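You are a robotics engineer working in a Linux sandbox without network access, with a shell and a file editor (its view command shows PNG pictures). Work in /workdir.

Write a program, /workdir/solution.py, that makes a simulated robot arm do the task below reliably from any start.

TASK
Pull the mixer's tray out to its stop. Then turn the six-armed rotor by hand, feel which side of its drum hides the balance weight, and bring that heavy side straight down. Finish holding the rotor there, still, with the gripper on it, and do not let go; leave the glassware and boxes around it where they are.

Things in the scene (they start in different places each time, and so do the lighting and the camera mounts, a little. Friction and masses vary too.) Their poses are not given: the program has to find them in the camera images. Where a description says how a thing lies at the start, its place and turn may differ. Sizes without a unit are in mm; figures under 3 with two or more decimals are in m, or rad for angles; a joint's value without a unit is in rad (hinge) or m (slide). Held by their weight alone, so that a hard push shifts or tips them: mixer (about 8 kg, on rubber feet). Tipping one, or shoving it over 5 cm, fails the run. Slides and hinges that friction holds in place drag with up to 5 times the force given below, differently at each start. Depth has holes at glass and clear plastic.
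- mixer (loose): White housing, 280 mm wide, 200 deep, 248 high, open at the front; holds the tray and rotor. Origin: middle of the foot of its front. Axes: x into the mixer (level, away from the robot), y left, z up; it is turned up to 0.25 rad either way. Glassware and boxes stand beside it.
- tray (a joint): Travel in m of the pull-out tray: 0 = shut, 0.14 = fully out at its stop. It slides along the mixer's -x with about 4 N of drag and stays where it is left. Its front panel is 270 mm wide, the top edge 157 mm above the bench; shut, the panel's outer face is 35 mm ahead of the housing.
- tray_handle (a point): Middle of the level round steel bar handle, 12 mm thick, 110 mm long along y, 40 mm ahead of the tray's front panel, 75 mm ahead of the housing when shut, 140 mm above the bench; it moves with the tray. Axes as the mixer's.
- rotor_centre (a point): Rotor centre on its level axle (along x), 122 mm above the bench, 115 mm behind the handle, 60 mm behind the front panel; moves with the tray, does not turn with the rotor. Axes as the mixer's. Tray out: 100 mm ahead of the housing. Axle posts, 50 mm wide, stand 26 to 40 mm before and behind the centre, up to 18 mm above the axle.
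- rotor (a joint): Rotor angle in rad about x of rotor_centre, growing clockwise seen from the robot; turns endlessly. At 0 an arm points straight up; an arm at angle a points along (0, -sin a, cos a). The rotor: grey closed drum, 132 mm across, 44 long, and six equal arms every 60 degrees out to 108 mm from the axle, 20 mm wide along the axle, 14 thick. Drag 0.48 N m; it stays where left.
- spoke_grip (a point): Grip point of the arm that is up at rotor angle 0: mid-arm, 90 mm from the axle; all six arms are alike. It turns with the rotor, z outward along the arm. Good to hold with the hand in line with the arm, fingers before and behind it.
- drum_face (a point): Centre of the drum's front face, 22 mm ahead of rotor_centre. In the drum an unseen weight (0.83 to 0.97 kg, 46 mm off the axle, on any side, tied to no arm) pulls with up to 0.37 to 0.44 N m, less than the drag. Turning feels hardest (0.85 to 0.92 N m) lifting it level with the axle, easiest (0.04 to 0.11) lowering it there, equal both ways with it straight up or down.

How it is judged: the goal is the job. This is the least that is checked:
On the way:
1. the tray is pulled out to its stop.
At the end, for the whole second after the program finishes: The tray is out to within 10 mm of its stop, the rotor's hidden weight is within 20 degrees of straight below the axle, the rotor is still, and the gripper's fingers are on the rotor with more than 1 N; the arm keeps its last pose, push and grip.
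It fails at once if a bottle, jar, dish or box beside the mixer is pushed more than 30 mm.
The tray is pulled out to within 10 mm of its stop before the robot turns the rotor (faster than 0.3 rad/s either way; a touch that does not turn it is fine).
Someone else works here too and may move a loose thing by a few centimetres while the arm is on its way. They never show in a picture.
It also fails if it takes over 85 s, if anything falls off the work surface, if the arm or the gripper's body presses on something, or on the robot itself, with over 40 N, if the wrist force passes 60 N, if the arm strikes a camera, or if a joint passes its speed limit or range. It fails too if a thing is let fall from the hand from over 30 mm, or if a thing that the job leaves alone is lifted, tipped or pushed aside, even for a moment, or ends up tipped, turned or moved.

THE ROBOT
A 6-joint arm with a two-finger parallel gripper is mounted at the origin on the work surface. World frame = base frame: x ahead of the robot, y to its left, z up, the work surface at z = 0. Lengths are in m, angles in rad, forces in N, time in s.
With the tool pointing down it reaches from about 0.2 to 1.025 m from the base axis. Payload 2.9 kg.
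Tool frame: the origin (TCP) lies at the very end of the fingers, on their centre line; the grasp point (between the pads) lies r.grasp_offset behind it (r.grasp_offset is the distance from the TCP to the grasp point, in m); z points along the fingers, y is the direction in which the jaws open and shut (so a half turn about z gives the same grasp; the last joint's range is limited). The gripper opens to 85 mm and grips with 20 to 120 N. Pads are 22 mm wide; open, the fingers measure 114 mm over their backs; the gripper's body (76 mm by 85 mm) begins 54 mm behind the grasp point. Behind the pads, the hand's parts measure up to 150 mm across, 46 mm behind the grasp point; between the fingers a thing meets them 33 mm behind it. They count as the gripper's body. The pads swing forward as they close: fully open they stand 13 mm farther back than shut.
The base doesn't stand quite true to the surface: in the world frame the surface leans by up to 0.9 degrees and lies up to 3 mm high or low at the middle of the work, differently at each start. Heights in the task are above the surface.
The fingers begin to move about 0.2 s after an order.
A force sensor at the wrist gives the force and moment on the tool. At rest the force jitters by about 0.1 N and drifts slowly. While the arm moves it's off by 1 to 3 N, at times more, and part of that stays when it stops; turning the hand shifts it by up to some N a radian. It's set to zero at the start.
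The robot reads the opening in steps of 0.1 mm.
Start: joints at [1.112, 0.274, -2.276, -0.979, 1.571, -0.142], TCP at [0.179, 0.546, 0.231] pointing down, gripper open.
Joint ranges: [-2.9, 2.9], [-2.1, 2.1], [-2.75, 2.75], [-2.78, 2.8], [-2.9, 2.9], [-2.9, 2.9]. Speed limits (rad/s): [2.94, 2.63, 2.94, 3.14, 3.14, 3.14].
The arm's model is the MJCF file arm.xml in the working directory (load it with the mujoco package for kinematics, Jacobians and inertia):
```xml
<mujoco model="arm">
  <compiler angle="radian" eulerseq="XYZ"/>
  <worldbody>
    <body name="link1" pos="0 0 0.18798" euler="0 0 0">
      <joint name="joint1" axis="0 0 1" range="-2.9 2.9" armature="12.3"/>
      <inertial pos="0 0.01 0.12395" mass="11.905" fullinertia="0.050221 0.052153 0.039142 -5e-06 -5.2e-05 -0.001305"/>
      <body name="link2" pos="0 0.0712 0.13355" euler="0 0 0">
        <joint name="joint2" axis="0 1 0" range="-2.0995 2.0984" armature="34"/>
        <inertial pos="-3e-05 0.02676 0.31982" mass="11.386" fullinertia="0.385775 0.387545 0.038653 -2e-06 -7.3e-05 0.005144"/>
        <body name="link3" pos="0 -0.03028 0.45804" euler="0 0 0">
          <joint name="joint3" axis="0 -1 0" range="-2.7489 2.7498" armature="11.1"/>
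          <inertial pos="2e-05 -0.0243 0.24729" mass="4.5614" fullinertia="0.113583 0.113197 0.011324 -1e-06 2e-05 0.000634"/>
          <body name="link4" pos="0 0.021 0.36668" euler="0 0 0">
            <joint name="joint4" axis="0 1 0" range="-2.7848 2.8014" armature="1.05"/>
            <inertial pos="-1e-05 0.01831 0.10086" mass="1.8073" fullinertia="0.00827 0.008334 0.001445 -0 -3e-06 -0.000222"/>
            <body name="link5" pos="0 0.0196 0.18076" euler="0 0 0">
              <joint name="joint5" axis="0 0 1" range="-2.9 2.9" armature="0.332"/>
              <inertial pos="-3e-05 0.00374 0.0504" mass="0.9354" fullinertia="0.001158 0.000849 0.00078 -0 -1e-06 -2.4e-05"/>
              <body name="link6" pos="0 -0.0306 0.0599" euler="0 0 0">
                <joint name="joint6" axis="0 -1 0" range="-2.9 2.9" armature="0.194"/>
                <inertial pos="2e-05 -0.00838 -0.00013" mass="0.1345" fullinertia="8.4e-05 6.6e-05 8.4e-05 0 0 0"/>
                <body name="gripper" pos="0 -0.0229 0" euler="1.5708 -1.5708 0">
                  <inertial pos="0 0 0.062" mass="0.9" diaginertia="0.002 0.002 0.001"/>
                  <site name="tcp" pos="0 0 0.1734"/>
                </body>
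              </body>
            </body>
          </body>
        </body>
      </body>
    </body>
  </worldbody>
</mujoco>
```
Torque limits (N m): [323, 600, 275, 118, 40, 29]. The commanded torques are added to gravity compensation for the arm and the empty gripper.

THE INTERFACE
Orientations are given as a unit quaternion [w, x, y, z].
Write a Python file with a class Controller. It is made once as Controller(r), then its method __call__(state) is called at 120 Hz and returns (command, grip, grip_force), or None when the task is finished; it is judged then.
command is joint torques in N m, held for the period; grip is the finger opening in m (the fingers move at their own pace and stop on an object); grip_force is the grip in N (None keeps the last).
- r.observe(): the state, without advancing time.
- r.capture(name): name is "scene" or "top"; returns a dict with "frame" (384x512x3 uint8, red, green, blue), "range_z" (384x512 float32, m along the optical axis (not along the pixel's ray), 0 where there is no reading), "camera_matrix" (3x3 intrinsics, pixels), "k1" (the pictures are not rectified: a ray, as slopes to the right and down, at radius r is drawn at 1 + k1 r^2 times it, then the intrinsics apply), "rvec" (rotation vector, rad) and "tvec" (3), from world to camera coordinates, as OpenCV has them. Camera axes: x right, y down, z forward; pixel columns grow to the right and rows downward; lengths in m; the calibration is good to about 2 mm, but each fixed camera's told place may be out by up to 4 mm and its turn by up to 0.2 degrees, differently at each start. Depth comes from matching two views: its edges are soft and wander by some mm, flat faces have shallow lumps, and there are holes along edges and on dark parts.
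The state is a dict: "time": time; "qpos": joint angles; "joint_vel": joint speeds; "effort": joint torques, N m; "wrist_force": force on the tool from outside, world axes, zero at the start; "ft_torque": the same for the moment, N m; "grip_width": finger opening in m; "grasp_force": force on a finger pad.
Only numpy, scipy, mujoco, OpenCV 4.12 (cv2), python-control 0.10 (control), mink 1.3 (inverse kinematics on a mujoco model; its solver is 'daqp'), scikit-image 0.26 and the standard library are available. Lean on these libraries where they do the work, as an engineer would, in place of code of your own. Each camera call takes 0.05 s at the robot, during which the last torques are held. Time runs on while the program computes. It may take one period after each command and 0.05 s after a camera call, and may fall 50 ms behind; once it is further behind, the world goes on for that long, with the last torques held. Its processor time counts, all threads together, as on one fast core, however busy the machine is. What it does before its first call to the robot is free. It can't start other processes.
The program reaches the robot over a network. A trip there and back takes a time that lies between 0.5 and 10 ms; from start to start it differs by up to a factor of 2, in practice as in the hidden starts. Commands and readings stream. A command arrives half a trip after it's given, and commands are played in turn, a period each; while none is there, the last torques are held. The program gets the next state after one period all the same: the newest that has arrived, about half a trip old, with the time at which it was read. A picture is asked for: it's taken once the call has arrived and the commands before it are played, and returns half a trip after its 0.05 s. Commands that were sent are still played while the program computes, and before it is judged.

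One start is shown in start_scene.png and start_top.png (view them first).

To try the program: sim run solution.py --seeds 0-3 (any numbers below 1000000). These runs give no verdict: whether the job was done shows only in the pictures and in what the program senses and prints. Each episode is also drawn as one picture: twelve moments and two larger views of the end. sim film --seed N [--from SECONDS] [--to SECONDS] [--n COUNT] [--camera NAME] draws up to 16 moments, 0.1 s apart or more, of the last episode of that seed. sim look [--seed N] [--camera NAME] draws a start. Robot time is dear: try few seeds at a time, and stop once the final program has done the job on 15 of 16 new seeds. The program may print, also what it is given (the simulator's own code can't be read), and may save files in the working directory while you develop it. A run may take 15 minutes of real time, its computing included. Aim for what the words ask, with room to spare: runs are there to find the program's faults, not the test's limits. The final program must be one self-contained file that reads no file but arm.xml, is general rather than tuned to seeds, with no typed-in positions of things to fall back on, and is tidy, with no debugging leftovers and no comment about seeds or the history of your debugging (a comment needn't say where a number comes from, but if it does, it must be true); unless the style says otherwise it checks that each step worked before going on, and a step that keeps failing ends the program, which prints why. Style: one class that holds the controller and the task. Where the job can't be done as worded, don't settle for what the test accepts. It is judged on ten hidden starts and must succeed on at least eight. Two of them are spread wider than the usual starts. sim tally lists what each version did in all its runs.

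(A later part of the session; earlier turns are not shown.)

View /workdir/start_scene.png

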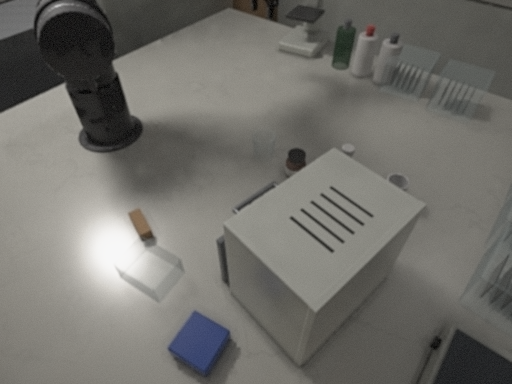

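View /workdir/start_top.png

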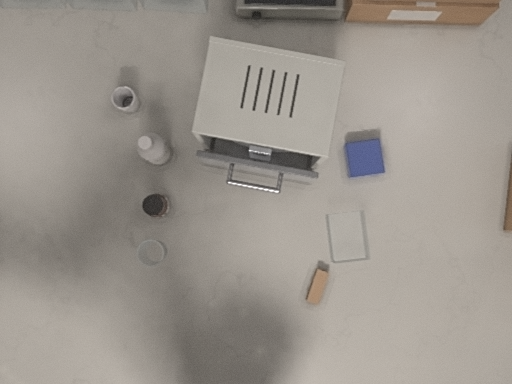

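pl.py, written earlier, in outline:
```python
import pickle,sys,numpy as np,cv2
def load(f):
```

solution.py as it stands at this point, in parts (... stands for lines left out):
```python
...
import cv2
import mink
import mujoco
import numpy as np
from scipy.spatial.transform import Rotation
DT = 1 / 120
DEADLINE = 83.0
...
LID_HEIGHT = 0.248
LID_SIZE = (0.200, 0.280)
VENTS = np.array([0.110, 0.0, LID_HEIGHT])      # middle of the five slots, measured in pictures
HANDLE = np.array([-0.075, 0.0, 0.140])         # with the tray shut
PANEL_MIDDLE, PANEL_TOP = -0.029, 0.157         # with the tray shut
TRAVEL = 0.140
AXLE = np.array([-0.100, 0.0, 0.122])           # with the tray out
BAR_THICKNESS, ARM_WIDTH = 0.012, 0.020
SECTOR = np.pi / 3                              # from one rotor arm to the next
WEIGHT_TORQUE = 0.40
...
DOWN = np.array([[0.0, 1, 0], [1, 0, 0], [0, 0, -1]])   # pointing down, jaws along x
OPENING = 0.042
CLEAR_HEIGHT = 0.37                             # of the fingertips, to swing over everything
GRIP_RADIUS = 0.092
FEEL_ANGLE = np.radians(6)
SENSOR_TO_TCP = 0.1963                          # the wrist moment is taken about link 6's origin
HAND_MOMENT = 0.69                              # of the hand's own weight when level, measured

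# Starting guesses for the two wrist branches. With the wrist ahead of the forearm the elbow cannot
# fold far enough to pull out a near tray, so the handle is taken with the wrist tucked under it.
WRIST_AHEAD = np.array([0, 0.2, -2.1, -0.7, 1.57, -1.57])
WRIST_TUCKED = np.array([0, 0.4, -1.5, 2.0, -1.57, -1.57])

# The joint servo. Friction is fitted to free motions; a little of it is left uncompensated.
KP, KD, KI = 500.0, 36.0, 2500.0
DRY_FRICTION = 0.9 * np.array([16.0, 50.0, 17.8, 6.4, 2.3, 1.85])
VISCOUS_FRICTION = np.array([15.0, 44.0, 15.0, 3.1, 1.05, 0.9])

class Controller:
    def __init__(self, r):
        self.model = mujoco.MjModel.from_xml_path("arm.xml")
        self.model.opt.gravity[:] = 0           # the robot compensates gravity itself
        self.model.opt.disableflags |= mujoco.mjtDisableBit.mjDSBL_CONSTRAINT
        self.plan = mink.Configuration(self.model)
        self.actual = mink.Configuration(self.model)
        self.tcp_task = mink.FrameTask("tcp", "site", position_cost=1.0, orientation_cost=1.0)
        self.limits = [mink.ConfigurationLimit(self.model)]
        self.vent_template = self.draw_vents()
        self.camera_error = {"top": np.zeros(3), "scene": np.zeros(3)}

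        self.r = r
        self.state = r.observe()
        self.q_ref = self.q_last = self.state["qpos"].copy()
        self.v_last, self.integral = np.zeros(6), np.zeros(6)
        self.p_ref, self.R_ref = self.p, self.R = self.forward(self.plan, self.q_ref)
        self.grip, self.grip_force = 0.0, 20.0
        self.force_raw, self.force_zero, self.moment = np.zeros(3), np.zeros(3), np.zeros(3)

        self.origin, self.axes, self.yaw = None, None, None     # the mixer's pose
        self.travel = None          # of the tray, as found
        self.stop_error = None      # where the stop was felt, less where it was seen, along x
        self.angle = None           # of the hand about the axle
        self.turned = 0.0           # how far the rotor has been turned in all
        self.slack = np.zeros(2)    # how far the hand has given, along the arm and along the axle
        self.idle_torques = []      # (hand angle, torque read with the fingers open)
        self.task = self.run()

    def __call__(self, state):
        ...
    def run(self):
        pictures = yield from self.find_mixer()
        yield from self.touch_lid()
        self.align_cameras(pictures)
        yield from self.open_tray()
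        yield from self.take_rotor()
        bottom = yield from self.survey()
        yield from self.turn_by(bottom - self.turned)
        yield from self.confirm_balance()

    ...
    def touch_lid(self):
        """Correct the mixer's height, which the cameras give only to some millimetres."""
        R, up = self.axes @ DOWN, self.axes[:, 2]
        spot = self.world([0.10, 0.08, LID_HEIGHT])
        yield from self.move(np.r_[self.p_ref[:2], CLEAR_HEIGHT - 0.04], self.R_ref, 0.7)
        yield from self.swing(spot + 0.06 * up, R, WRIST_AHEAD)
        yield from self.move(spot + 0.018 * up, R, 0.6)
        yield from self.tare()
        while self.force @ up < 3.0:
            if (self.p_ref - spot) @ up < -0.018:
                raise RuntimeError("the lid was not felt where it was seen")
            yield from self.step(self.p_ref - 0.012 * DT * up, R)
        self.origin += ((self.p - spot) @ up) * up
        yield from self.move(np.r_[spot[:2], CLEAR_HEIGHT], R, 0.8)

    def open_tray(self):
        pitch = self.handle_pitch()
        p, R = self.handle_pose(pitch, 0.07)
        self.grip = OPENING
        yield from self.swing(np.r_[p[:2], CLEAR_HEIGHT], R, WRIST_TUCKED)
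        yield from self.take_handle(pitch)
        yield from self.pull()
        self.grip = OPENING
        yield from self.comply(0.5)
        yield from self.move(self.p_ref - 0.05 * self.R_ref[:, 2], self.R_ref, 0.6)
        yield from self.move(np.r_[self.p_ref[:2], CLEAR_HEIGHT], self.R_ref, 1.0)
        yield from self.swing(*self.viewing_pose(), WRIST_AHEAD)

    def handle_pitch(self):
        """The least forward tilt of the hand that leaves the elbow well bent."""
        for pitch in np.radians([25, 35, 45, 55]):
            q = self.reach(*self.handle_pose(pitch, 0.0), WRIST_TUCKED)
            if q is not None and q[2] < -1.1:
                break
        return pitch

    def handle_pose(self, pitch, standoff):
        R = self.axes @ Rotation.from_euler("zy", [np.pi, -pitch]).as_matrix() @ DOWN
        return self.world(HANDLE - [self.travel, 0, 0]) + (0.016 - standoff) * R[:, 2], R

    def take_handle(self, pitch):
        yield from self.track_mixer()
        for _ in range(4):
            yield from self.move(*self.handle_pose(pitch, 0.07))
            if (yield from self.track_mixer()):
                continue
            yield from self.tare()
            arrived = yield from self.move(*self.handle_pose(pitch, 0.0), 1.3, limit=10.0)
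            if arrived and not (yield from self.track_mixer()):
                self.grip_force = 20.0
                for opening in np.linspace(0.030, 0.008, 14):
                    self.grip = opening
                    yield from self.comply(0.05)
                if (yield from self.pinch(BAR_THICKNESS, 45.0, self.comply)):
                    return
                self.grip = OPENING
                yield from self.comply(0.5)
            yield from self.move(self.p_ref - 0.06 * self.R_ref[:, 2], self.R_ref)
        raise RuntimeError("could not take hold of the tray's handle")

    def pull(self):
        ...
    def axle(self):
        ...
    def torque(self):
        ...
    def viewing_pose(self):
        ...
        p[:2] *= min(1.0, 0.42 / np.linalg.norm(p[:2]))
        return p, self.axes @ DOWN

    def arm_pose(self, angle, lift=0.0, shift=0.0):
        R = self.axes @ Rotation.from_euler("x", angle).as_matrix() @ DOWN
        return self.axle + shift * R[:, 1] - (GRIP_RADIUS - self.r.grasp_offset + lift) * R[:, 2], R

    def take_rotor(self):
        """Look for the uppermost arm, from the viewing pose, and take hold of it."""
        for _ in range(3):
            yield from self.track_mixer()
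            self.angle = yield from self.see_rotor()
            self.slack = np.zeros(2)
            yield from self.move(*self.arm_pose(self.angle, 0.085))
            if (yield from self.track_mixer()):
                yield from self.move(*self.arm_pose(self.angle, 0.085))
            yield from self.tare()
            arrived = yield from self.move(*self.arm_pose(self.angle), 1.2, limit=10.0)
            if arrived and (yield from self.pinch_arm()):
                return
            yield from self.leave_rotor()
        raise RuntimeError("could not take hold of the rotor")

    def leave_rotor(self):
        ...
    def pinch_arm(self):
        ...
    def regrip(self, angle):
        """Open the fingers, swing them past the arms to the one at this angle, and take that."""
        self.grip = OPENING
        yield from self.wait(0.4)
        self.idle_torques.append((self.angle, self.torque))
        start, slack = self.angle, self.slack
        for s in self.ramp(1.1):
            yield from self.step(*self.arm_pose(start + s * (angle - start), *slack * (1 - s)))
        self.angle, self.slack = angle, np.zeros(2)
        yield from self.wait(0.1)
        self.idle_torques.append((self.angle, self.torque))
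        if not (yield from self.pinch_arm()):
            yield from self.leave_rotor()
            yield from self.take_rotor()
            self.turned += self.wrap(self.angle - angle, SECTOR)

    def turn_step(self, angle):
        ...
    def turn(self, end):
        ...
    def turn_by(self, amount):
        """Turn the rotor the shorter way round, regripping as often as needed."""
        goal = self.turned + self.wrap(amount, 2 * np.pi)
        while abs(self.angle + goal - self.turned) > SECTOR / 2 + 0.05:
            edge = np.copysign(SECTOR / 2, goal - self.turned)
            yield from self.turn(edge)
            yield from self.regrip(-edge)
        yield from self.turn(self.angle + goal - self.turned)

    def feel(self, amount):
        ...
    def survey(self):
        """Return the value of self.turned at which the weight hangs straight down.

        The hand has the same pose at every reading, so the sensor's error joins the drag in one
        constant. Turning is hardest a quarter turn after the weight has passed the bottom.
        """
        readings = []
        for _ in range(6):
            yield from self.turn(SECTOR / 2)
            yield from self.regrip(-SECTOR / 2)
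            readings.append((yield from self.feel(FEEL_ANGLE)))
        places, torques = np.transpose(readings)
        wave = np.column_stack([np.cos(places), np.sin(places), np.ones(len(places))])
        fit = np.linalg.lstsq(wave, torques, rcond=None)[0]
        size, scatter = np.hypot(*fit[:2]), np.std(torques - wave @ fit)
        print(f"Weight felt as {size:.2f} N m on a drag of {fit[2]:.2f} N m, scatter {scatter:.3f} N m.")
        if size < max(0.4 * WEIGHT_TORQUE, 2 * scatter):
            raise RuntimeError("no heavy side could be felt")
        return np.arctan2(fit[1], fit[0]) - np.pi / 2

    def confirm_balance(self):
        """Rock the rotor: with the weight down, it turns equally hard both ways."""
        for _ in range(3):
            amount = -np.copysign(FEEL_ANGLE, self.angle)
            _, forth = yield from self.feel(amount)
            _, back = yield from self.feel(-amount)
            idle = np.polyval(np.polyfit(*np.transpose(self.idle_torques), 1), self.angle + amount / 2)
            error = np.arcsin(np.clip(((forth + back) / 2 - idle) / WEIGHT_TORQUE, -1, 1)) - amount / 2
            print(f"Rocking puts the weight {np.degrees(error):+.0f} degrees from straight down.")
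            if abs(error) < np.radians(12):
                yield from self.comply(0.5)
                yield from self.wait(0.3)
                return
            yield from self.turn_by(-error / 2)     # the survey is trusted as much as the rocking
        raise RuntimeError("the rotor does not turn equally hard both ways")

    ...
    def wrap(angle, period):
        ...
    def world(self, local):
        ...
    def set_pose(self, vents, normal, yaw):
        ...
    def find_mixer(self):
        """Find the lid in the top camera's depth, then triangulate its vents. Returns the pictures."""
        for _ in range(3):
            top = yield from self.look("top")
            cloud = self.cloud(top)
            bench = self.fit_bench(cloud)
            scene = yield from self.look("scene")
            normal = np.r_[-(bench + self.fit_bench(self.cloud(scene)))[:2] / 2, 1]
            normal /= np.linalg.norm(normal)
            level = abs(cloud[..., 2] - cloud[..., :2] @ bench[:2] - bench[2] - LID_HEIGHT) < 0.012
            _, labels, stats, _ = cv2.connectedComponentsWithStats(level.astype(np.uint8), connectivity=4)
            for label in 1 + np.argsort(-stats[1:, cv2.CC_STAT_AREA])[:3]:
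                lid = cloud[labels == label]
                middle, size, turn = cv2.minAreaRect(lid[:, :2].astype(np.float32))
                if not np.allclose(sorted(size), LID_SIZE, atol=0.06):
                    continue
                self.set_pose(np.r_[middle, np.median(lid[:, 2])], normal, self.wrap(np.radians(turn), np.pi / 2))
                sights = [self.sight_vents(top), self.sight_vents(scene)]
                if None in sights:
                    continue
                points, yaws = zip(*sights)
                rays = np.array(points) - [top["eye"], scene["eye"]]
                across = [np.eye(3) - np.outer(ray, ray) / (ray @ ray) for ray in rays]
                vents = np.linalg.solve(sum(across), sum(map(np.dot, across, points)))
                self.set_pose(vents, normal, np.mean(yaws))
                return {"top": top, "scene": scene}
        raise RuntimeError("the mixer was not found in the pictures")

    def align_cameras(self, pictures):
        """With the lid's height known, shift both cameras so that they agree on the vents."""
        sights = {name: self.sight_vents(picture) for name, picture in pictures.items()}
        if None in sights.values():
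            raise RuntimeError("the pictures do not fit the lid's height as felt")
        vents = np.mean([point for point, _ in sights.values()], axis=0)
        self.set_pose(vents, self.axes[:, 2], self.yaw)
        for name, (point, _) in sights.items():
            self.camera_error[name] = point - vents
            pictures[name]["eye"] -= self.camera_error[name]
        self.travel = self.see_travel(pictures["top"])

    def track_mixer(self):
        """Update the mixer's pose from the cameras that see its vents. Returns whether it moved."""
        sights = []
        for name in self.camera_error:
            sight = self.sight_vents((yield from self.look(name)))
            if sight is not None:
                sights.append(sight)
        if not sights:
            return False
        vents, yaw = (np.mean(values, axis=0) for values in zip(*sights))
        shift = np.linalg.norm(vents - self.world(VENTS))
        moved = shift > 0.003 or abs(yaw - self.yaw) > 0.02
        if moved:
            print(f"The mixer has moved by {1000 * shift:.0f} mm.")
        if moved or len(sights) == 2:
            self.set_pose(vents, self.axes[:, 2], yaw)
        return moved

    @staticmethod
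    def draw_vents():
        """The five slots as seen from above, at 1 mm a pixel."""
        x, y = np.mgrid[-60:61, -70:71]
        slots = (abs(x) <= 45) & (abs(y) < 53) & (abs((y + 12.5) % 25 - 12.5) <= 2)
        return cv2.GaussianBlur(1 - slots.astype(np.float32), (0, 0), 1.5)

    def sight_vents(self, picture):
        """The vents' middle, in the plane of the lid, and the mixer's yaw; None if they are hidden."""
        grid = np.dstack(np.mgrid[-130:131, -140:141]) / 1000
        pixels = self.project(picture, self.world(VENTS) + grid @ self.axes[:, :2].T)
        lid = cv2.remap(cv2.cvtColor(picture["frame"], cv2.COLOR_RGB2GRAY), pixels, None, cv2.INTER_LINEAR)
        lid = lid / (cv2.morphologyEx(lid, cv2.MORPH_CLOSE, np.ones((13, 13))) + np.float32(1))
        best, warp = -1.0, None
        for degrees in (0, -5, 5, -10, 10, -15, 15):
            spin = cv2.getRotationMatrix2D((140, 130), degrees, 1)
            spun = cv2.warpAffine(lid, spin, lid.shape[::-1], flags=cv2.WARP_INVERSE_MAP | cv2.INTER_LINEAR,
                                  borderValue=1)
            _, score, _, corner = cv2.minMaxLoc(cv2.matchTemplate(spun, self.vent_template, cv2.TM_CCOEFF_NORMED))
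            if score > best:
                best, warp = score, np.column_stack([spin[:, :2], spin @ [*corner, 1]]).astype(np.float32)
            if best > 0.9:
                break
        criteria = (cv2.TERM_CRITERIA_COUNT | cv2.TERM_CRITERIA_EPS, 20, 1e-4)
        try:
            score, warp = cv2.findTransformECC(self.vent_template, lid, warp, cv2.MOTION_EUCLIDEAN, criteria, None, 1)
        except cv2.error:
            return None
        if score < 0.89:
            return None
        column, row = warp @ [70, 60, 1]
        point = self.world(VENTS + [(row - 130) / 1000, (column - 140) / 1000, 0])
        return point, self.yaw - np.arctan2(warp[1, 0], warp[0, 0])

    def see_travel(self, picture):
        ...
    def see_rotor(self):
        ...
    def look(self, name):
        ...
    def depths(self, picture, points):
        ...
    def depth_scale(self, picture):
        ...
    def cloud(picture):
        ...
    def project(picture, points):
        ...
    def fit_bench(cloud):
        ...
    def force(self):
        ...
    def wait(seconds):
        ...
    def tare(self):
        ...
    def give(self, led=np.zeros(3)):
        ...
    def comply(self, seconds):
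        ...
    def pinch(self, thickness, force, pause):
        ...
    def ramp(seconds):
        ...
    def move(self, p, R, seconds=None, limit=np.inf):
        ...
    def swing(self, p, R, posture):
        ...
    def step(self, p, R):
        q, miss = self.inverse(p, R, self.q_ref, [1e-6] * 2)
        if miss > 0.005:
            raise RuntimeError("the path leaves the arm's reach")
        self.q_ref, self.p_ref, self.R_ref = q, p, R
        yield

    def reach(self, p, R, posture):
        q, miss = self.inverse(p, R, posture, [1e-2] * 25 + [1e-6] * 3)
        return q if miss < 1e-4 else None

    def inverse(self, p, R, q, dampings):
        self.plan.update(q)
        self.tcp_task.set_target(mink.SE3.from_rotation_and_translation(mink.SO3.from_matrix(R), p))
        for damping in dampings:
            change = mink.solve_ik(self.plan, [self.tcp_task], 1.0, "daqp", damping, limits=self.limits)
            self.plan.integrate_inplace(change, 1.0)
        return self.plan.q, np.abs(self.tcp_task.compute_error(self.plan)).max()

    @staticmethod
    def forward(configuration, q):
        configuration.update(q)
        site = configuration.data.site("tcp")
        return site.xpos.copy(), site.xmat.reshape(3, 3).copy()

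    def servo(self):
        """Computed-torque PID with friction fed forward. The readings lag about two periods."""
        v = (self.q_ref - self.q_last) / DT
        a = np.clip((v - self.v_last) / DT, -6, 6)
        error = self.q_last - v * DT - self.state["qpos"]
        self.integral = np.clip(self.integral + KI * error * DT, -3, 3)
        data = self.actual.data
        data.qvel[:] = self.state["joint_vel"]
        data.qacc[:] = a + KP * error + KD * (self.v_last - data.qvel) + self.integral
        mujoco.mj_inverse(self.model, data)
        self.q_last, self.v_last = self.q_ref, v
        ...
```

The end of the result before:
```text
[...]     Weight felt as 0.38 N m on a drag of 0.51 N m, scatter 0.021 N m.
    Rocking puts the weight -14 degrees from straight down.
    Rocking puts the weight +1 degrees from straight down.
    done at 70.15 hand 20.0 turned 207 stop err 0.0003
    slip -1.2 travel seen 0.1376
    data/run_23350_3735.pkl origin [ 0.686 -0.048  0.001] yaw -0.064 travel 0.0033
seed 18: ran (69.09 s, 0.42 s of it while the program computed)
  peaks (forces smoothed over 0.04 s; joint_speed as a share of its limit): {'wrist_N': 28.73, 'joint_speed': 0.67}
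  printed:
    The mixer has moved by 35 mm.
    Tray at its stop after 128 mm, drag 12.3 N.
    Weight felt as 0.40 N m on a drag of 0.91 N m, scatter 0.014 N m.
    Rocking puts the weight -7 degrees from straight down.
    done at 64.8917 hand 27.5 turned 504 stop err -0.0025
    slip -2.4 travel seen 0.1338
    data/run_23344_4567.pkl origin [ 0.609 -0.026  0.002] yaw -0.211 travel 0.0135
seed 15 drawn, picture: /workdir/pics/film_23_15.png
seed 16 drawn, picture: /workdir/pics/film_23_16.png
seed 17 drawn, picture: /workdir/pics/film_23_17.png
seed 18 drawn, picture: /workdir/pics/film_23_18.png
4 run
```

```bash
cd /workdir; cat > cov.py <<'E'
from pl import *
import glob
from solution import *
cams={n:[] for n in('top','scene')}
for f in glob.glob('data/g*.pkl'):
    d=pickle.load(open(f,'rb'))
    for n in cams:
        p=d[n][0];p['R']=cv2.Rodrigues(p['rvec'])[0];p['eye']=-p['R'].T@p['tvec'];cams[n].append(p)
for n in cams:
    print(n)
    for x in(.5,.6,.7,.75,.78,.8,.83):
        row=[]
        for y in(-.3,-.2,-.1,0,.1,.2,.3):
            P=np.array([[x+.11+a,y+b,.248] for a in(-.06,.06) for b in(-.07,.07)]);k=0
            for p in cams[n]:
                uv=Controller.project(p,P);k+=((uv>0)&(uv<[512,384])).all()
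            row.append(int(k))
        print(x,row)
ims=[]
for f in sorted(glob.glob('data/run_233*')):
    d=load(f);p=d['pics'][-2][2];G=np.dstack([*np.meshgrid(np.arange(20,-250,-.5),np.arange(160,-160,-.5),indexing='ij')])/1000
    G=np.dstack([G,np.full(G.shape[:2],.157)]);im=cv2.remap(p['frame'][...,::-1].copy(),Controller.project(p,d['origin']+G@d['axes'].T),None,cv2.INTER_CUBIC)
    im[390,::4]=(0,0,255);im[370,::8]=(0,255,0);ims.append(im)
cv2.imwrite('pics/a.png',np.vstack([np.hstack(ims[:2]),np.hstack(ims[2:])]))
E
python cov.py
cat > kin.py <<'E'
from solution import *
class R:
    grasp_offset=.0187
    def observe(s): return dict(qpos=np.array([1.112, 0.274, -2.276, -0.979, 1.571, -0.142]))
def path(c):
    Rr=c.axes@DOWN;spot=c.world([.06,.08,LID_HEIGHT]);up=c.axes[:,2]
    yield from c.move(np.r_[c.p_ref[:2],.33],c.R_ref,.7)
    c.ph=1;yield from c.swing(spot+.06*up,Rr,WRIST_AHEAD);c.ph=0
    yield from c.move(spot,Rr);yield from c.move(np.r_[spot[:2],CLEAR_HEIGHT],Rr,.8)
    c.pitch=pitch=c.handle_pitch();p,R_=c.handle_pose(pitch,.07)
    c.ph=2;yield from c.swing(np.r_[p[:2],CLEAR_HEIGHT],R_,WRIST_TUCKED);c.ph=0
    yield from c.move(p,R_);yield from c.move(*c.handle_pose(pitch,0),1.3);c.travel=.14;yield from c.move(*c.handle_pose(pitch,0),2)
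    yield from c.move(c.p_ref-.05*c.R_ref[:,2],c.R_ref,.6);yield from c.move(np.r_[c.p_ref[:2],CLEAR_HEIGHT],c.R_ref,1.)
    c.ph=3;yield from c.swing(*c.viewing_pose(),WRIST_AHEAD);c.ph=0
    yield from c.move(*c.arm_pose(.52,.085));yield from c.move(*c.arm_pose(.57),1.2)
    for s in c.ramp(1.1): yield from c.step(*c.arm_pose(.57-1.14*s))
np.set_printoptions(precision=2,suppress=True,linewidth=200)
for x in(.52,.55,.65,.75,.8):
  for y in(-.25,0,.27):
    for yaw in(-.25,.25):
        c=Controller(R());c.set_pose(np.zeros(3),np.array([0,0,1.]),yaw);c.origin=np.array([x,y,0]);c.travel=0;c.stop_error=0;c.ph=0;Q=[];low=[9,9,9,9];cam=9;base=9;msg=''
        try:
            for _ in path(c):
                Q.append(c.q_ref);p,_=c.forward(c.actual,c.q_ref);X=np.r_[c.actual.data.xpos[4:7],[p]];low[c.ph]=min(low[c.ph],X[:,2].min());cam=min(cam,np.linalg.norm(X-[.93,-.4,.69],axis=1).min());base=min(base,np.linalg.norm(X[1:,:2],axis=1).min())
        except RuntimeError as e: msg=str(e)+' ph%d n%d'%(c.ph,len(Q))
        Q=np.array(Q);v=(abs(np.diff(Q,axis=0)).max(0)*120/[2.94,2.63,2.94,3.14,3.14,3.14]).max()
        print(x,y,yaw,'pitch',round(np.degrees(getattr(c,'pitch',0))),'margin',np.minimum(Q-c.model.jnt_range[:,0],c.model.jnt_range[:,1]-Q).min(0)[2:],'v %.2f'%v,'low',np.array(low[1:]),'cam %.2f base %.2f'%(cam,base),msg)
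E
python kin.py
```

View /workdir/pics/a.png

```text
top
0.5 [12, 12, 12, 12, 12, 12, 12]
0.6 [12, 12, 12, 12, 12, 12, 12]
0.7 [12, 12, 12, 12, 12, 12, 12]
0.75 [12, 12, 12, 12, 12, 12, 12]
0.78 [12, 12, 12, 12, 12, 12, 12]
0.8 [10, 9, 10, 10, 10, 9, 9]
0.83 [0, 0, 0, 0, 0, 0, 1]
scene
0.5 [12, 12, 12, 12, 12, 12, 12]
0.6 [12, 12, 12, 12, 12, 12, 12]
0.7 [0, 12, 12, 12, 12, 12, 12]
0.75 [0, 9, 12, 12, 12, 12, 10]
0.78 [0, 1, 12, 12, 12, 10, 2]
0.8 [0, 0, 12, 12, 10, 4, 0]
0.83 [0, 0, 12, 12, 4, 0, 0]
0.52 -0.25 -0.25 pitch 25 margin [0.12 0.17 0.9  0.53] v 0.67 low [0.31 0.33 0.34] cam 0.41 base 0.27 
0.52 -0.25 0.25 pitch 25 margin [0.47 1.81 1.33 0.66] v 0.62 low [0.31 9.   9.  ] cam 0.46 base 0.52 the mixer is out of reach ph2 n498
0.52 0 -0.25 pitch 25 margin [0.   0.27 0.78 0.93] v 0.66 low [0.31 0.33 0.35] cam 0.55 base 0.22 
0.52 0 0.25 pitch 25 margin [0.   0.23 0.94 0.37] v 0.80 low [0.31 0.33 0.33] cam 0.47 base 0.22 the path leaves the arm's reach ph0 n2280
0.52 0.27 -0.25 pitch 25 margin [0.47 1.81 1.33 1.97] v 0.47 low [0.31 9.   9.  ] cam 0.81 base 0.52 the mixer is out of reach ph2 n378
0.52 0.27 0.25 pitch 25 margin [0.16 0.18 0.78 0.99] v 0.67 low [0.31 0.33 0.35] cam 0.67 base 0.29 
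0.55 -0.25 -0.25 pitch 25 margin [0.2  0.13 0.88 0.58] v 0.67 low [0.31 0.33 0.34] cam 0.39 base 0.30 
0.55 -0.25 0.25 pitch 35 margin [0.47 0.03 0.73 0.  ] v 0.68 low [0.31 0.29 9.  ] cam 0.43 base 0.42 the path leaves the arm's reach ph0 n1356
0.55 0 -0.25 pitch 25 margin [0.07 0.23 0.78 0.97] v 0.66 low [0.31 0.33 0.35] cam 0.53 base 0.25 
0.55 0 0.25 pitch 25 margin [0.02 0.19 0.93 0.46] v 0.73 low [0.31 0.33 0.33] cam 0.45 base 0.25 
0.55 0.27 -0.25 pitch 35 margin [0.02 0.11 0.8  1.69] v 0.93 low [0.31 0.32 0.34] cam 0.72 base 0.35 
0.55 0.27 0.25 pitch 25 margin [0.24 0.14 0.78 0.99] v 0.67 low [0.31 0.33 0.34] cam 0.65 base 0.31 
0.65 -0.25 -0.25 pitch 45 margin [0.39 0.47 0.84 0.71] v 0.68 low [0.31 0.34 0.35] cam 0.32 base 0.32 
0.65 -0.25 0.25 pitch 55 margin [0.31 0.18 0.38 0.  ] v 0.98 low [0.31 0.29 0.27] cam 0.36 base 0.36 
0.65 0 -0.25 pitch 35 margin [0.31 0.3  0.77 1.09] v 0.66 low [0.31 0.33 0.34] cam 0.47 base 0.33 
0.65 0 0.25 pitch 35 margin [0.28 0.25 0.9  0.54] v 0.68 low [0.31 0.34 0.33] cam 0.41 base 0.33 
0.65 0.27 -0.25 pitch 55 margin [0.25 0.4  0.8  1.68] v 0.78 low [0.31 0.32 0.34] cam 0.71 base 0.36 
0.65 0.27 0.25 pitch 45 margin [0.38 0.49 0.78 1.  ] v 0.67 low [0.31 0.34 0.35] cam 0.60 base 0.33 
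0.75 -0.25 -0.25 pitch 55 margin [0.39 0.62 0.81 0.81] v 0.67 low [0.31 0.34 0.35] cam 0.27 base 0.36 
0.75 -0.25 0.25 pitch 55 margin [0.39 0.09 0.45 0.31] v 0.86 low [0.31 0.32 0.31] cam 0.29 base 0.36 
0.75 0 -0.25 pitch 55 margin [0.38 0.67 0.76 1.17] v 0.66 low [0.31 0.34 0.35] cam 0.43 base 0.36 
0.75 0 0.25 pitch 55 margin [0.39 0.6  0.71 0.61] v 0.68 low [0.31 0.34 0.35] cam 0.35 base 0.36 
0.75 0.27 -0.25 pitch 55 margin [0.36 0.21 0.8  1.67] v 0.71 low [0.31 0.33 0.35] cam 0.66 base 0.36 
0.75 0.27 0.25 pitch 55 margin [0.39 0.63 0.78 1.01] v 0.67 low [0.31 0.34 0.35] cam 0.56 base 0.36 
0.8 -0.25 -0.25 pitch 55 margin [0.39 0.52 0.8  0.86] v 0.67 low [0.31 0.34 0.36] cam 0.25 base 0.36 
0.8 -0.25 0.25 pitch 55 margin [0.47 1.81 1.33 0.8 ] v 0.61 low [0.31 9.   9.  ] cam 0.29 base 0.52 the mixer is out of reach ph2 n486
0.8 0 -0.25 pitch 55 margin [0.39 0.58 0.76 1.2 ] v 0.66 low [0.31 0.34 0.35] cam 0.40 base 0.36 
0.8 0 0.25 pitch 55 margin [0.39 0.51 0.76 0.63] v 0.68 low [0.31 0.34 0.36] cam 0.33 base 0.36 
0.8 0.27 -0.25 pitch 55 margin [0.47 1.81 1.33 1.85] v 0.57 low [0.31 9.   9.  ] cam 0.71 base 0.52 the mixer is out of reach ph2 n411
0.8 0.27 0.25 pitch 55 margin [0.39 0.52 0.78 1.01] v 0.67 low [0.31 0.34 0.36] cam 0.55 base 0.36
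```

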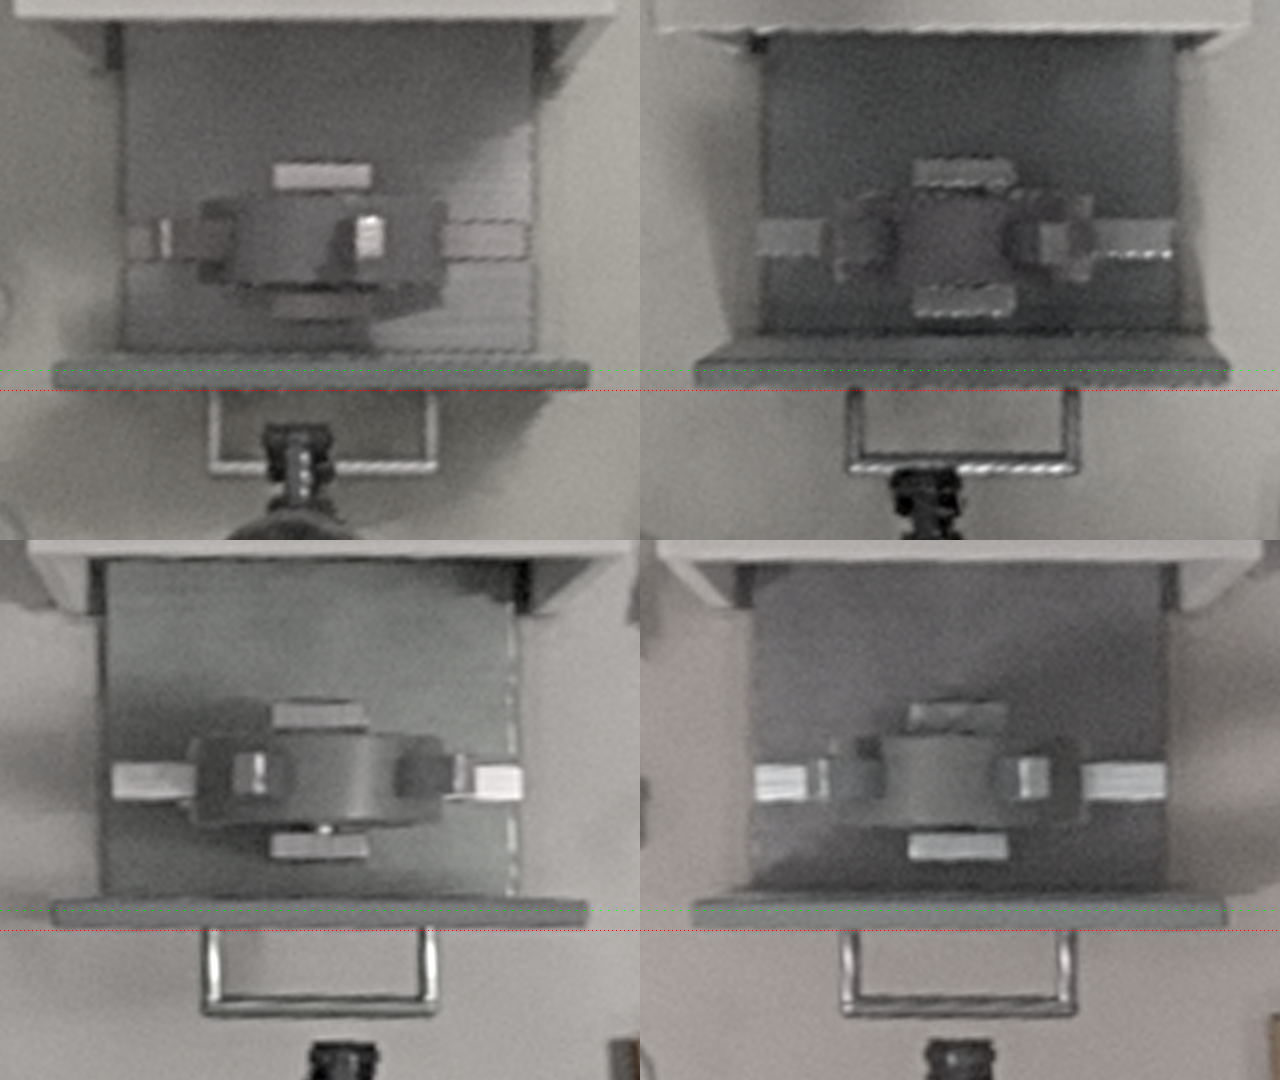

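```bash
cd /workdir; python - <<'E'
s=open('solution.py').read()
def rep(a,b,n=1):
    global s
    assert s.count(a)==n,(a,s.count(a))
    s=s.replace(a,b)
def between(a,b,new):
    global s
    i=s.index(a);j=s.index(b,i);s=s[:i]+new+s[j:]
rep("-0.7, 1.57, -1.57]","-0.7, 1.57, 0]");rep("2.0, -1.57, -1.57]","2.0, -1.57, 0]")
rep("mink.ConfigurationLimit(self.model)","mink.ConfigurationLimit(self.model, min_distance_from_limits=0.01)")
rep("[0.10, 0.08, LID_HEIGHT]","[0.06, 0.08, LID_HEIGHT]")
between("    def open_tray","    def take_handle",'''    def open_tray(self):
        hand = self.choose_handle_grip()
        p, R = self.handle_pose(hand, self.travel, 0.07)
        self.grip = OPENING
        yield from self.swing(np.r_[p[:2], CLEAR_HEIGHT], R, WRIST_TUCKED)
        yield from self.take_handle(hand)
        yield from self.pull()
        self.grip = OPENING
        yield from self.comply(0.5)
        yield from self.move(self.p_ref - 0.05 * self.R_ref[:, 2], self.R_ref, 0.6)
        yield from self.move(np.r_[self.p_ref[:2], CLEAR_HEIGHT], self.R_ref, 1.0)
        yield from self.swing(*self.viewing_pose(), WRIST_AHEAD)

    def choose_handle_grip(self):
        """The hand's orientation in the mixer's frame: the least forward tilt that suits the joints."""
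        options = []
        for tilt in np.radians([25, 35, 45, 55]):
            for spin in (np.pi, 0.0):
                hand = Rotation.from_euler("zy", [spin, -tilt]).as_matrix() @ DOWN
                low = [self.handle_pose(hand, travel, 0.0) for travel in (0.0, TRAVEL)]
                high = [(np.r_[(p - 0.06 * R[:, 2])[:2], CLEAR_HEIGHT], R) for p, R in low]
                options.append((hand, low + high))
        return self.choose(options, WRIST_TUCKED, 0.25)

    def handle_pose(self, hand, travel, standoff):
        R = self.axes @ hand
        return self.world(HANDLE - [travel, 0, 0]) + (0.016 - standoff) * R[:, 2], R

''')
rep("def take_handle(self, pitch)","def take_handle(self, hand)")
rep("self.handle_pose(pitch, 0.07)","self.handle_pose(hand, self.travel, 0.07)")
rep("self.handle_pose(pitch, 0.0)","self.handle_pose(hand, self.travel, 0.0)")
rep("""        self.angle = None           # of the hand about the axle
""","""        self.middle = None          # of the sector through which the hand works
        self.angle = None           # of the hand about the axle
""")
rep("""        yield from self.take_rotor()
        bottom""","""        self.middle = self.choose_sector()
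        yield from self.take_rotor()
        bottom""")
rep('''    def take_rotor(self):
        """Look for the uppermost arm, from the viewing pose, and take hold of it."""''','''    def choose_sector(self):
        """The middle of the hand's strokes: upright, unless the elbow needs room."""
        options = [(middle, [self.arm_pose(middle + side * SECTOR / 2) for side in (-1, 0, 1)])
                   for middle in np.radians([0, 10, -10, 20, -20])]
        return self.choose(options, WRIST_AHEAD, 0.10)

    def take_rotor(self):
        """From the viewing pose, look for the arm in the hand's sector and take hold of it."""''')
rep("self.angle = yield from self.see_rotor()","self.angle = self.middle + self.wrap((yield from self.see_rotor()) - self.middle, SECTOR)")
rep("""        while abs(self.angle + goal - self.turned) > SECTOR / 2 + 0.05:
            edge = np.copysign(SECTOR / 2, goal - self.turned)
            yield from self.turn(edge)
            yield from self.regrip(-edge)""","""        while abs(self.angle + goal - self.turned - self.middle) > SECTOR / 2 + 0.05:
            half = np.copysign(SECTOR / 2, goal - self.turned)
            yield from self.turn(self.middle + half)
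            yield from self.regrip(self.middle - half)""")
rep("""            yield from self.turn(SECTOR / 2)
            yield from self.regrip(-SECTOR / 2)""","""            yield from self.turn(self.middle + SECTOR / 2)
            yield from self.regrip(self.middle - SECTOR / 2)""")
rep("""            self.turned += self.wrap(self.angle - angle, SECTOR)
""","""            slip = self.wrap(self.angle - angle, SECTOR)
            print(f"The rotor was {np.degrees(slip):+.0f} degrees from where it was expected.")
            self.turned += slip
""")
rep("amount = -np.copysign(FEEL_ANGLE, self.angle)","amount = np.copysign(FEEL_ANGLE, self.middle - self.angle)")
rep("np.radians(12)","np.radians(15)")
rep("     # the survey is trusted as much as the rocking","     # halfway: the survey is evidence too")
between("                sights = [self.sight_vents(top)","        raise RuntimeError(\"the mixer was not","""                pictures = {"top": top, "scene": scene}
                sights = self.sight_all(pictures)
                if not sights:
                    continue
                # The point nearest the lines of sight; depth settles it if there is only one.
                weight, weighted = 1e-3 * np.eye(3), 1e-3 * self.world(VENTS)
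                for name, (point, _) in sights.items():
                    ray = point - pictures[name]["eye"]
                    across = np.eye(3) - np.outer(ray, ray) / (ray @ ray)
                    weight, weighted = weight + across, weighted + across @ point
                self.set_pose(np.linalg.solve(weight, weighted), normal, np.mean([yaw for _, yaw in sights.values()]))
                return pictures
""")
rep("""        sights = {name: self.sight_vents(picture) for name, picture in pictures.items()}
        if None in sights.values():""","""        sights = self.sight_all(pictures)
        if not sights:""")
rep("shift both cameras so","shift the cameras so")
between("        sights = []\n","        shift = np.linalg","""        sights = self.sight_all({"top": (yield from self.look("top")), "scene": (yield from self.look("scene"))})
        if not sights:
            return False
        vents, yaw = (np.mean(values, axis=0) for values in zip(*sights.values()))
""")
rep("""    def sight_vents(self""","""    def sight_all(self, pictures):
        sights = {name: self.sight_vents(picture) for name, picture in pictures.items()}
        return {name: sight for name, sight in sights.items() if sight is not None}

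    def sight_vents(self""")
rep("""        lid = cv2.remap(cv2.cvtColor(picture["frame"], cv2.COLOR_RGB2GRAY), pixels, None, cv2.INTER_LINEAR)""","""        grey = cv2.cvtColor(picture["frame"], cv2.COLOR_RGB2GRAY)
        lid = cv2.remap(grey, pixels, None, cv2.INTER_LINEAR, borderMode=cv2.BORDER_REPLICATE)""")
rep("""    def reach(self, p, R, posture):
        q, miss = self.inverse(p, R, posture, [1e-2] * 25 + [1e-6] * 3)
        return q if miss < 1e-4 else None
""",'''    def reach(self, p, R, posture):
        q, miss = self.inverse(p, R, posture, [3e-2] * 8 + [1e-3] * 4 + [1e-6] * 3)
        return q if miss < 1e-4 else None

    def choose(self, options, posture, wanted):
        """Of (choice, poses) pairs, the first whose poses leave the joints the wanted margin, else the best."""
        lower, upper = self.model.jnt_range.T.copy()
        upper[2] = -0.5                         # keep away from the stretched elbow
        best, best_margin = None, -np.inf
        for choice, poses in options:
            margin = np.inf
            for pose in poses:
                q = self.reach(*pose, posture)
                margin = -np.inf if q is None else min(margin, *(q - lower), *(upper - q))
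                if margin <= best_margin:
                    break
            if margin >= wanted:
                return choice
            if margin > best_margin:
                best, best_margin = choice, margin
        if best is None:
            raise RuntimeError("the mixer is out of reach")
        return best
''')
open('solution.py','w').write(s)
k=open('kin.py').read()
k=k.replace("c.pitch=pitch=c.handle_pitch();p,R_=c.handle_pose(pitch,.07)","h=c.choose_handle_grip();c.pitch=np.arcsin(h[0,2])*np.sign(h[1,0]);p,R_=c.handle_pose(h,0,.07)").replace("c.handle_pose(pitch,0),1.3","c.handle_pose(h,0,0),1.3").replace("c.handle_pose(pitch,0),2","c.handle_pose(h,.14,0),2")
k=k.replace("    yield from c.move(*c.arm_pose(.52,.085));yield from c.move(*c.arm_pose(.57),1.2)","    m=c.middle=c.choose_sector()\n    for a in(-.52,.52):\n        yield from c.move(*c.viewing_pose());yield from c.move(*c.arm_pose(m+a,.085));yield from c.move(*c.arm_pose(m+a),1.2);yield from c.move(*c.arm_pose(m+a,.085),.7)\n    yield from c.move(*c.arm_pose(m+.57))").replace("c.arm_pose(.57-1.14*s)","c.arm_pose(m+.57-1.14*s)").replace("'margin'","'mid',round(np.degrees(c.middle or 0)),'margin'").replace("(-.25,0,.27)","(-.25,-.12,0,.15,.27)")
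open('kin.py','w').write(k)
E
python kin.py
```

```text
0.52 -0.25 -0.25 pitch -35 mid 0 margin [0.12 0.36 0.87 0.53] v 0.68 low [0.31 0.34 0.33] cam 0.41 base 0.25 
0.52 -0.25 0.25 pitch 45 mid 10 margin [0.02 0.06 0.54 0.06] v 1.16 low [0.31 0.27 0.24] cam 0.46 base 0.35 
0.52 -0.12 -0.25 pitch -25 mid 10 margin [0.08 0.26 0.73 0.54] v 0.67 low [0.31 0.33 0.35] cam 0.46 base 0.22 
0.52 -0.12 0.25 pitch 45 mid 20 margin [0.01 0.26 0.54 0.09] v 0.93 low [0.31 0.29 0.25] cam 0.52 base 0.24 the path leaves the arm's reach ph0 n3152
0.52 0 -0.25 pitch -25 mid 10 margin [0.01 0.27 0.65 0.74] v 0.66 low [0.31 0.33 0.35] cam 0.55 base 0.22 
0.52 0 0.25 pitch 35 mid 0 margin [0.26 0.36 0.77 0.59] v 0.68 low [0.31 0.33 0.31] cam 0.51 base 0.20 the mixer is out of reach ph0 n1947
0.52 0.15 -0.25 pitch -35 mid -20 margin [0.02 0.34 1.12 1.66] v 0.79 low [0.31 0.33 0.34] cam 0.65 base 0.28 
0.52 0.15 0.25 pitch -35 mid 10 margin [0.1  0.45 0.72 0.56] v 0.67 low [0.31 0.34 0.35] cam 0.58 base 0.19 
0.52 0.27 -0.25 pitch -55 mid -20 margin [0.13 0.31 1.15 1.93] v 0.90 low [0.31 0.31 0.32] cam 0.79 base 0.34 
0.52 0.27 0.25 pitch -35 mid 0 margin [0.16 0.4  0.78 0.99] v 0.66 low [0.31 0.33 0.35] cam 0.67 base 0.26 
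0.55 -0.25 -0.25 pitch -35 mid 0 margin [0.2  0.34 0.88 0.58] v 0.68 low [0.31 0.34 0.34] cam 0.39 base 0.27 
0.55 -0.25 0.25 pitch 55 mid 10 margin [0.09 0.09 0.37 0.09] v 1.09 low [0.31 0.26 0.22] cam 0.43 base 0.35 
0.55 -0.12 -0.25 pitch -35 mid 0 margin [0.15 0.43 0.83 0.75] v 0.67 low [0.31 0.34 0.35] cam 0.47 base 0.22 
0.55 -0.12 0.25 pitch 45 mid 20 margin [0.07 0.29 0.55 0.11] v 0.90 low [0.31 0.3  0.26] cam 0.50 base 0.27 
0.55 0 -0.25 pitch -35 mid -20 margin [0.08 0.43 1.11 1.3 ] v 0.66 low [0.31 0.33 0.35] cam 0.54 base 0.23 
0.55 0 0.25 pitch -35 mid 20 margin [0.06 0.37 0.78 0.22] v 0.79 low [0.31 0.33 0.32] cam 0.49 base 0.23 
0.55 0.15 -0.25 pitch -35 mid -20 margin [0.1  0.31 1.12 1.65] v 0.78 low [0.31 0.33 0.34] cam 0.63 base 0.31 
0.55 0.15 0.25 pitch -35 mid 0 margin [0.17 0.42 0.83 0.73] v 0.67 low [0.31 0.34 0.35] cam 0.56 base 0.22 
0.55 0.27 -0.25 pitch -55 mid -10 margin [0.11 0.35 0.98 1.8 ] v 0.89 low [0.31 0.32 0.33] cam 0.77 base 0.35 
0.55 0.27 0.25 pitch -35 mid 0 margin [0.24 0.37 0.78 0.99] v 0.66 low [0.31 0.33 0.34] cam 0.65 base 0.28 
0.65 -0.25 -0.25 pitch -45 mid 0 margin [0.37 0.47 0.84 0.71] v 0.68 low [0.31 0.34 0.35] cam 0.32 base 0.32 
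0.65 -0.25 0.25 pitch 55 mid 0 margin [0.22 0.18 0.38 0.25] v 0.98 low [0.31 0.29 0.27] cam 0.36 base 0.36 
0.65 -0.12 -0.25 pitch -35 mid 0 margin [0.38 0.3  0.8  0.88] v 0.67 low [0.31 0.34 0.35] cam 0.42 base 0.32 
0.65 -0.12 0.25 pitch -45 mid 0 margin [0.23 0.33 0.61 0.28] v 0.80 low [0.31 0.32 0.3 ] cam 0.40 base 0.35 
0.65 0 -0.25 pitch -35 mid 0 margin [0.31 0.3  0.77 1.09] v 0.66 low [0.31 0.33 0.34] cam 0.47 base 0.33 
0.65 0 0.25 pitch -45 mid 0 margin [0.28 0.47 0.74 0.54] v 0.68 low [0.31 0.34 0.33] cam 0.43 base 0.30 
0.65 0.15 -0.25 pitch -45 mid 0 margin [0.24 0.41 0.76 1.41] v 0.66 low [0.31 0.33 0.34] cam 0.58 base 0.36 
0.65 0.15 0.25 pitch -35 mid 0 margin [0.38 0.29 0.82 0.78] v 0.67 low [0.31 0.34 0.35] cam 0.50 base 0.32 
0.65 0.27 -0.25 pitch -55 mid 0 margin [0.25 0.4  0.8  1.68] v 0.78 low [0.31 0.32 0.34] cam 0.71 base 0.36 
0.65 0.27 0.25 pitch -45 mid 0 margin [0.38 0.49 0.78 1.  ] v 0.67 low [0.31 0.34 0.35] cam 0.60 base 0.33 
0.75 -0.25 -0.25 pitch -55 mid 0 margin [0.39 0.62 0.81 0.81] v 0.67 low [0.31 0.34 0.35] cam 0.27 base 0.36 
0.75 -0.25 0.25 pitch 55 mid 0 margin [0.34 0.09 0.45 0.33] v 0.86 low [0.31 0.32 0.31] cam 0.29 base 0.36 
0.75 -0.12 -0.25 pitch -45 mid 0 margin [0.39 0.39 0.78 0.98] v 0.67 low [0.31 0.34 0.35] cam 0.36 base 0.36 
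0.75 -0.12 0.25 pitch -55 mid 0 margin [0.35 0.44 0.54 0.46] v 0.70 low [0.31 0.34 0.33] cam 0.35 base 0.36 
0.75 0 -0.25 pitch -45 mid 0 margin [0.38 0.37 0.76 1.17] v 0.66 low [0.31 0.34 0.35] cam 0.42 base 0.36 
0.75 0 0.25 pitch -45 mid 0 margin [0.37 0.31 0.84 0.61] v 0.68 low [0.31 0.34 0.35] cam 0.36 base 0.36 
0.75 0.15 -0.25 pitch -55 mid 0 margin [0.36 0.52 0.77 1.44] v 0.65 low [0.31 0.33 0.35] cam 0.55 base 0.36 
0.75 0.15 0.25 pitch -45 mid 0 margin [0.39 0.37 0.81 0.82] v 0.67 low [0.31 0.34 0.35] cam 0.45 base 0.36 
0.75 0.27 -0.25 pitch 55 mid 0 margin [0.36 0.21 0.8  0.67] v 0.71 low [0.31 0.33 0.35] cam 0.66 base 0.36 
0.75 0.27 0.25 pitch -55 mid 0 margin [0.39 0.63 0.78 1.01] v 0.67 low [0.31 0.34 0.35] cam 0.56 base 0.36 
0.8 -0.25 -0.25 pitch 55 mid 0 margin [0.39 0.52 0.8  0.86] v 0.67 low [0.31 0.34 0.36] cam 0.25 base 0.36 
0.8 -0.25 0.25 pitch 0 mid 0 margin [0.47 1.81 1.33 0.8 ] v 0.61 low [0.31 9.   9.  ] cam 0.29 base 0.52 the mixer is out of reach ph0 n486
0.8 -0.12 -0.25 pitch -55 mid 0 margin [0.39 0.6  0.78 1.02] v 0.67 low [0.31 0.34 0.35] cam 0.34 base 0.36 
0.8 -0.12 0.25 pitch 55 mid 0 margin [0.37 0.34 0.59 0.5 ] v 0.68 low [0.31 0.34 0.34] cam 0.31 base 0.36 
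0.8 0 -0.25 pitch -55 mid 0 margin [0.39 0.58 0.76 1.2 ] v 0.66 low [0.31 0.34 0.35] cam 0.40 base 0.36 
0.8 0 0.25 pitch -55 mid 0 margin [0.38 0.51 0.76 0.63] v 0.68 low [0.31 0.34 0.36] cam 0.33 base 0.36 
0.8 0.15 -0.25 pitch 55 mid 0 margin [0.38 0.41 0.77 0.91] v 0.67 low [0.31 0.33 0.35] cam 0.53 base 0.36 
0.8 0.15 0.25 pitch -55 mid 0 margin [0.39 0.58 0.81 0.83] v 0.67 low [0.31 0.34 0.36] cam 0.43 base 0.36 
0.8 0.27 -0.25 pitch 0 mid 0 margin [0.47 1.81 1.33 1.85] v 0.57 low [0.31 9.   9.  ] cam 0.71 base 0.52 the mixer is out of reach ph0 n411
0.8 0.27 0.25 pitch 55 mid 0 margin [0.39 0.52 0.78 1.01] v 0.67 low [0.31 0.34 0.36] cam 0.55 base 0.36
```

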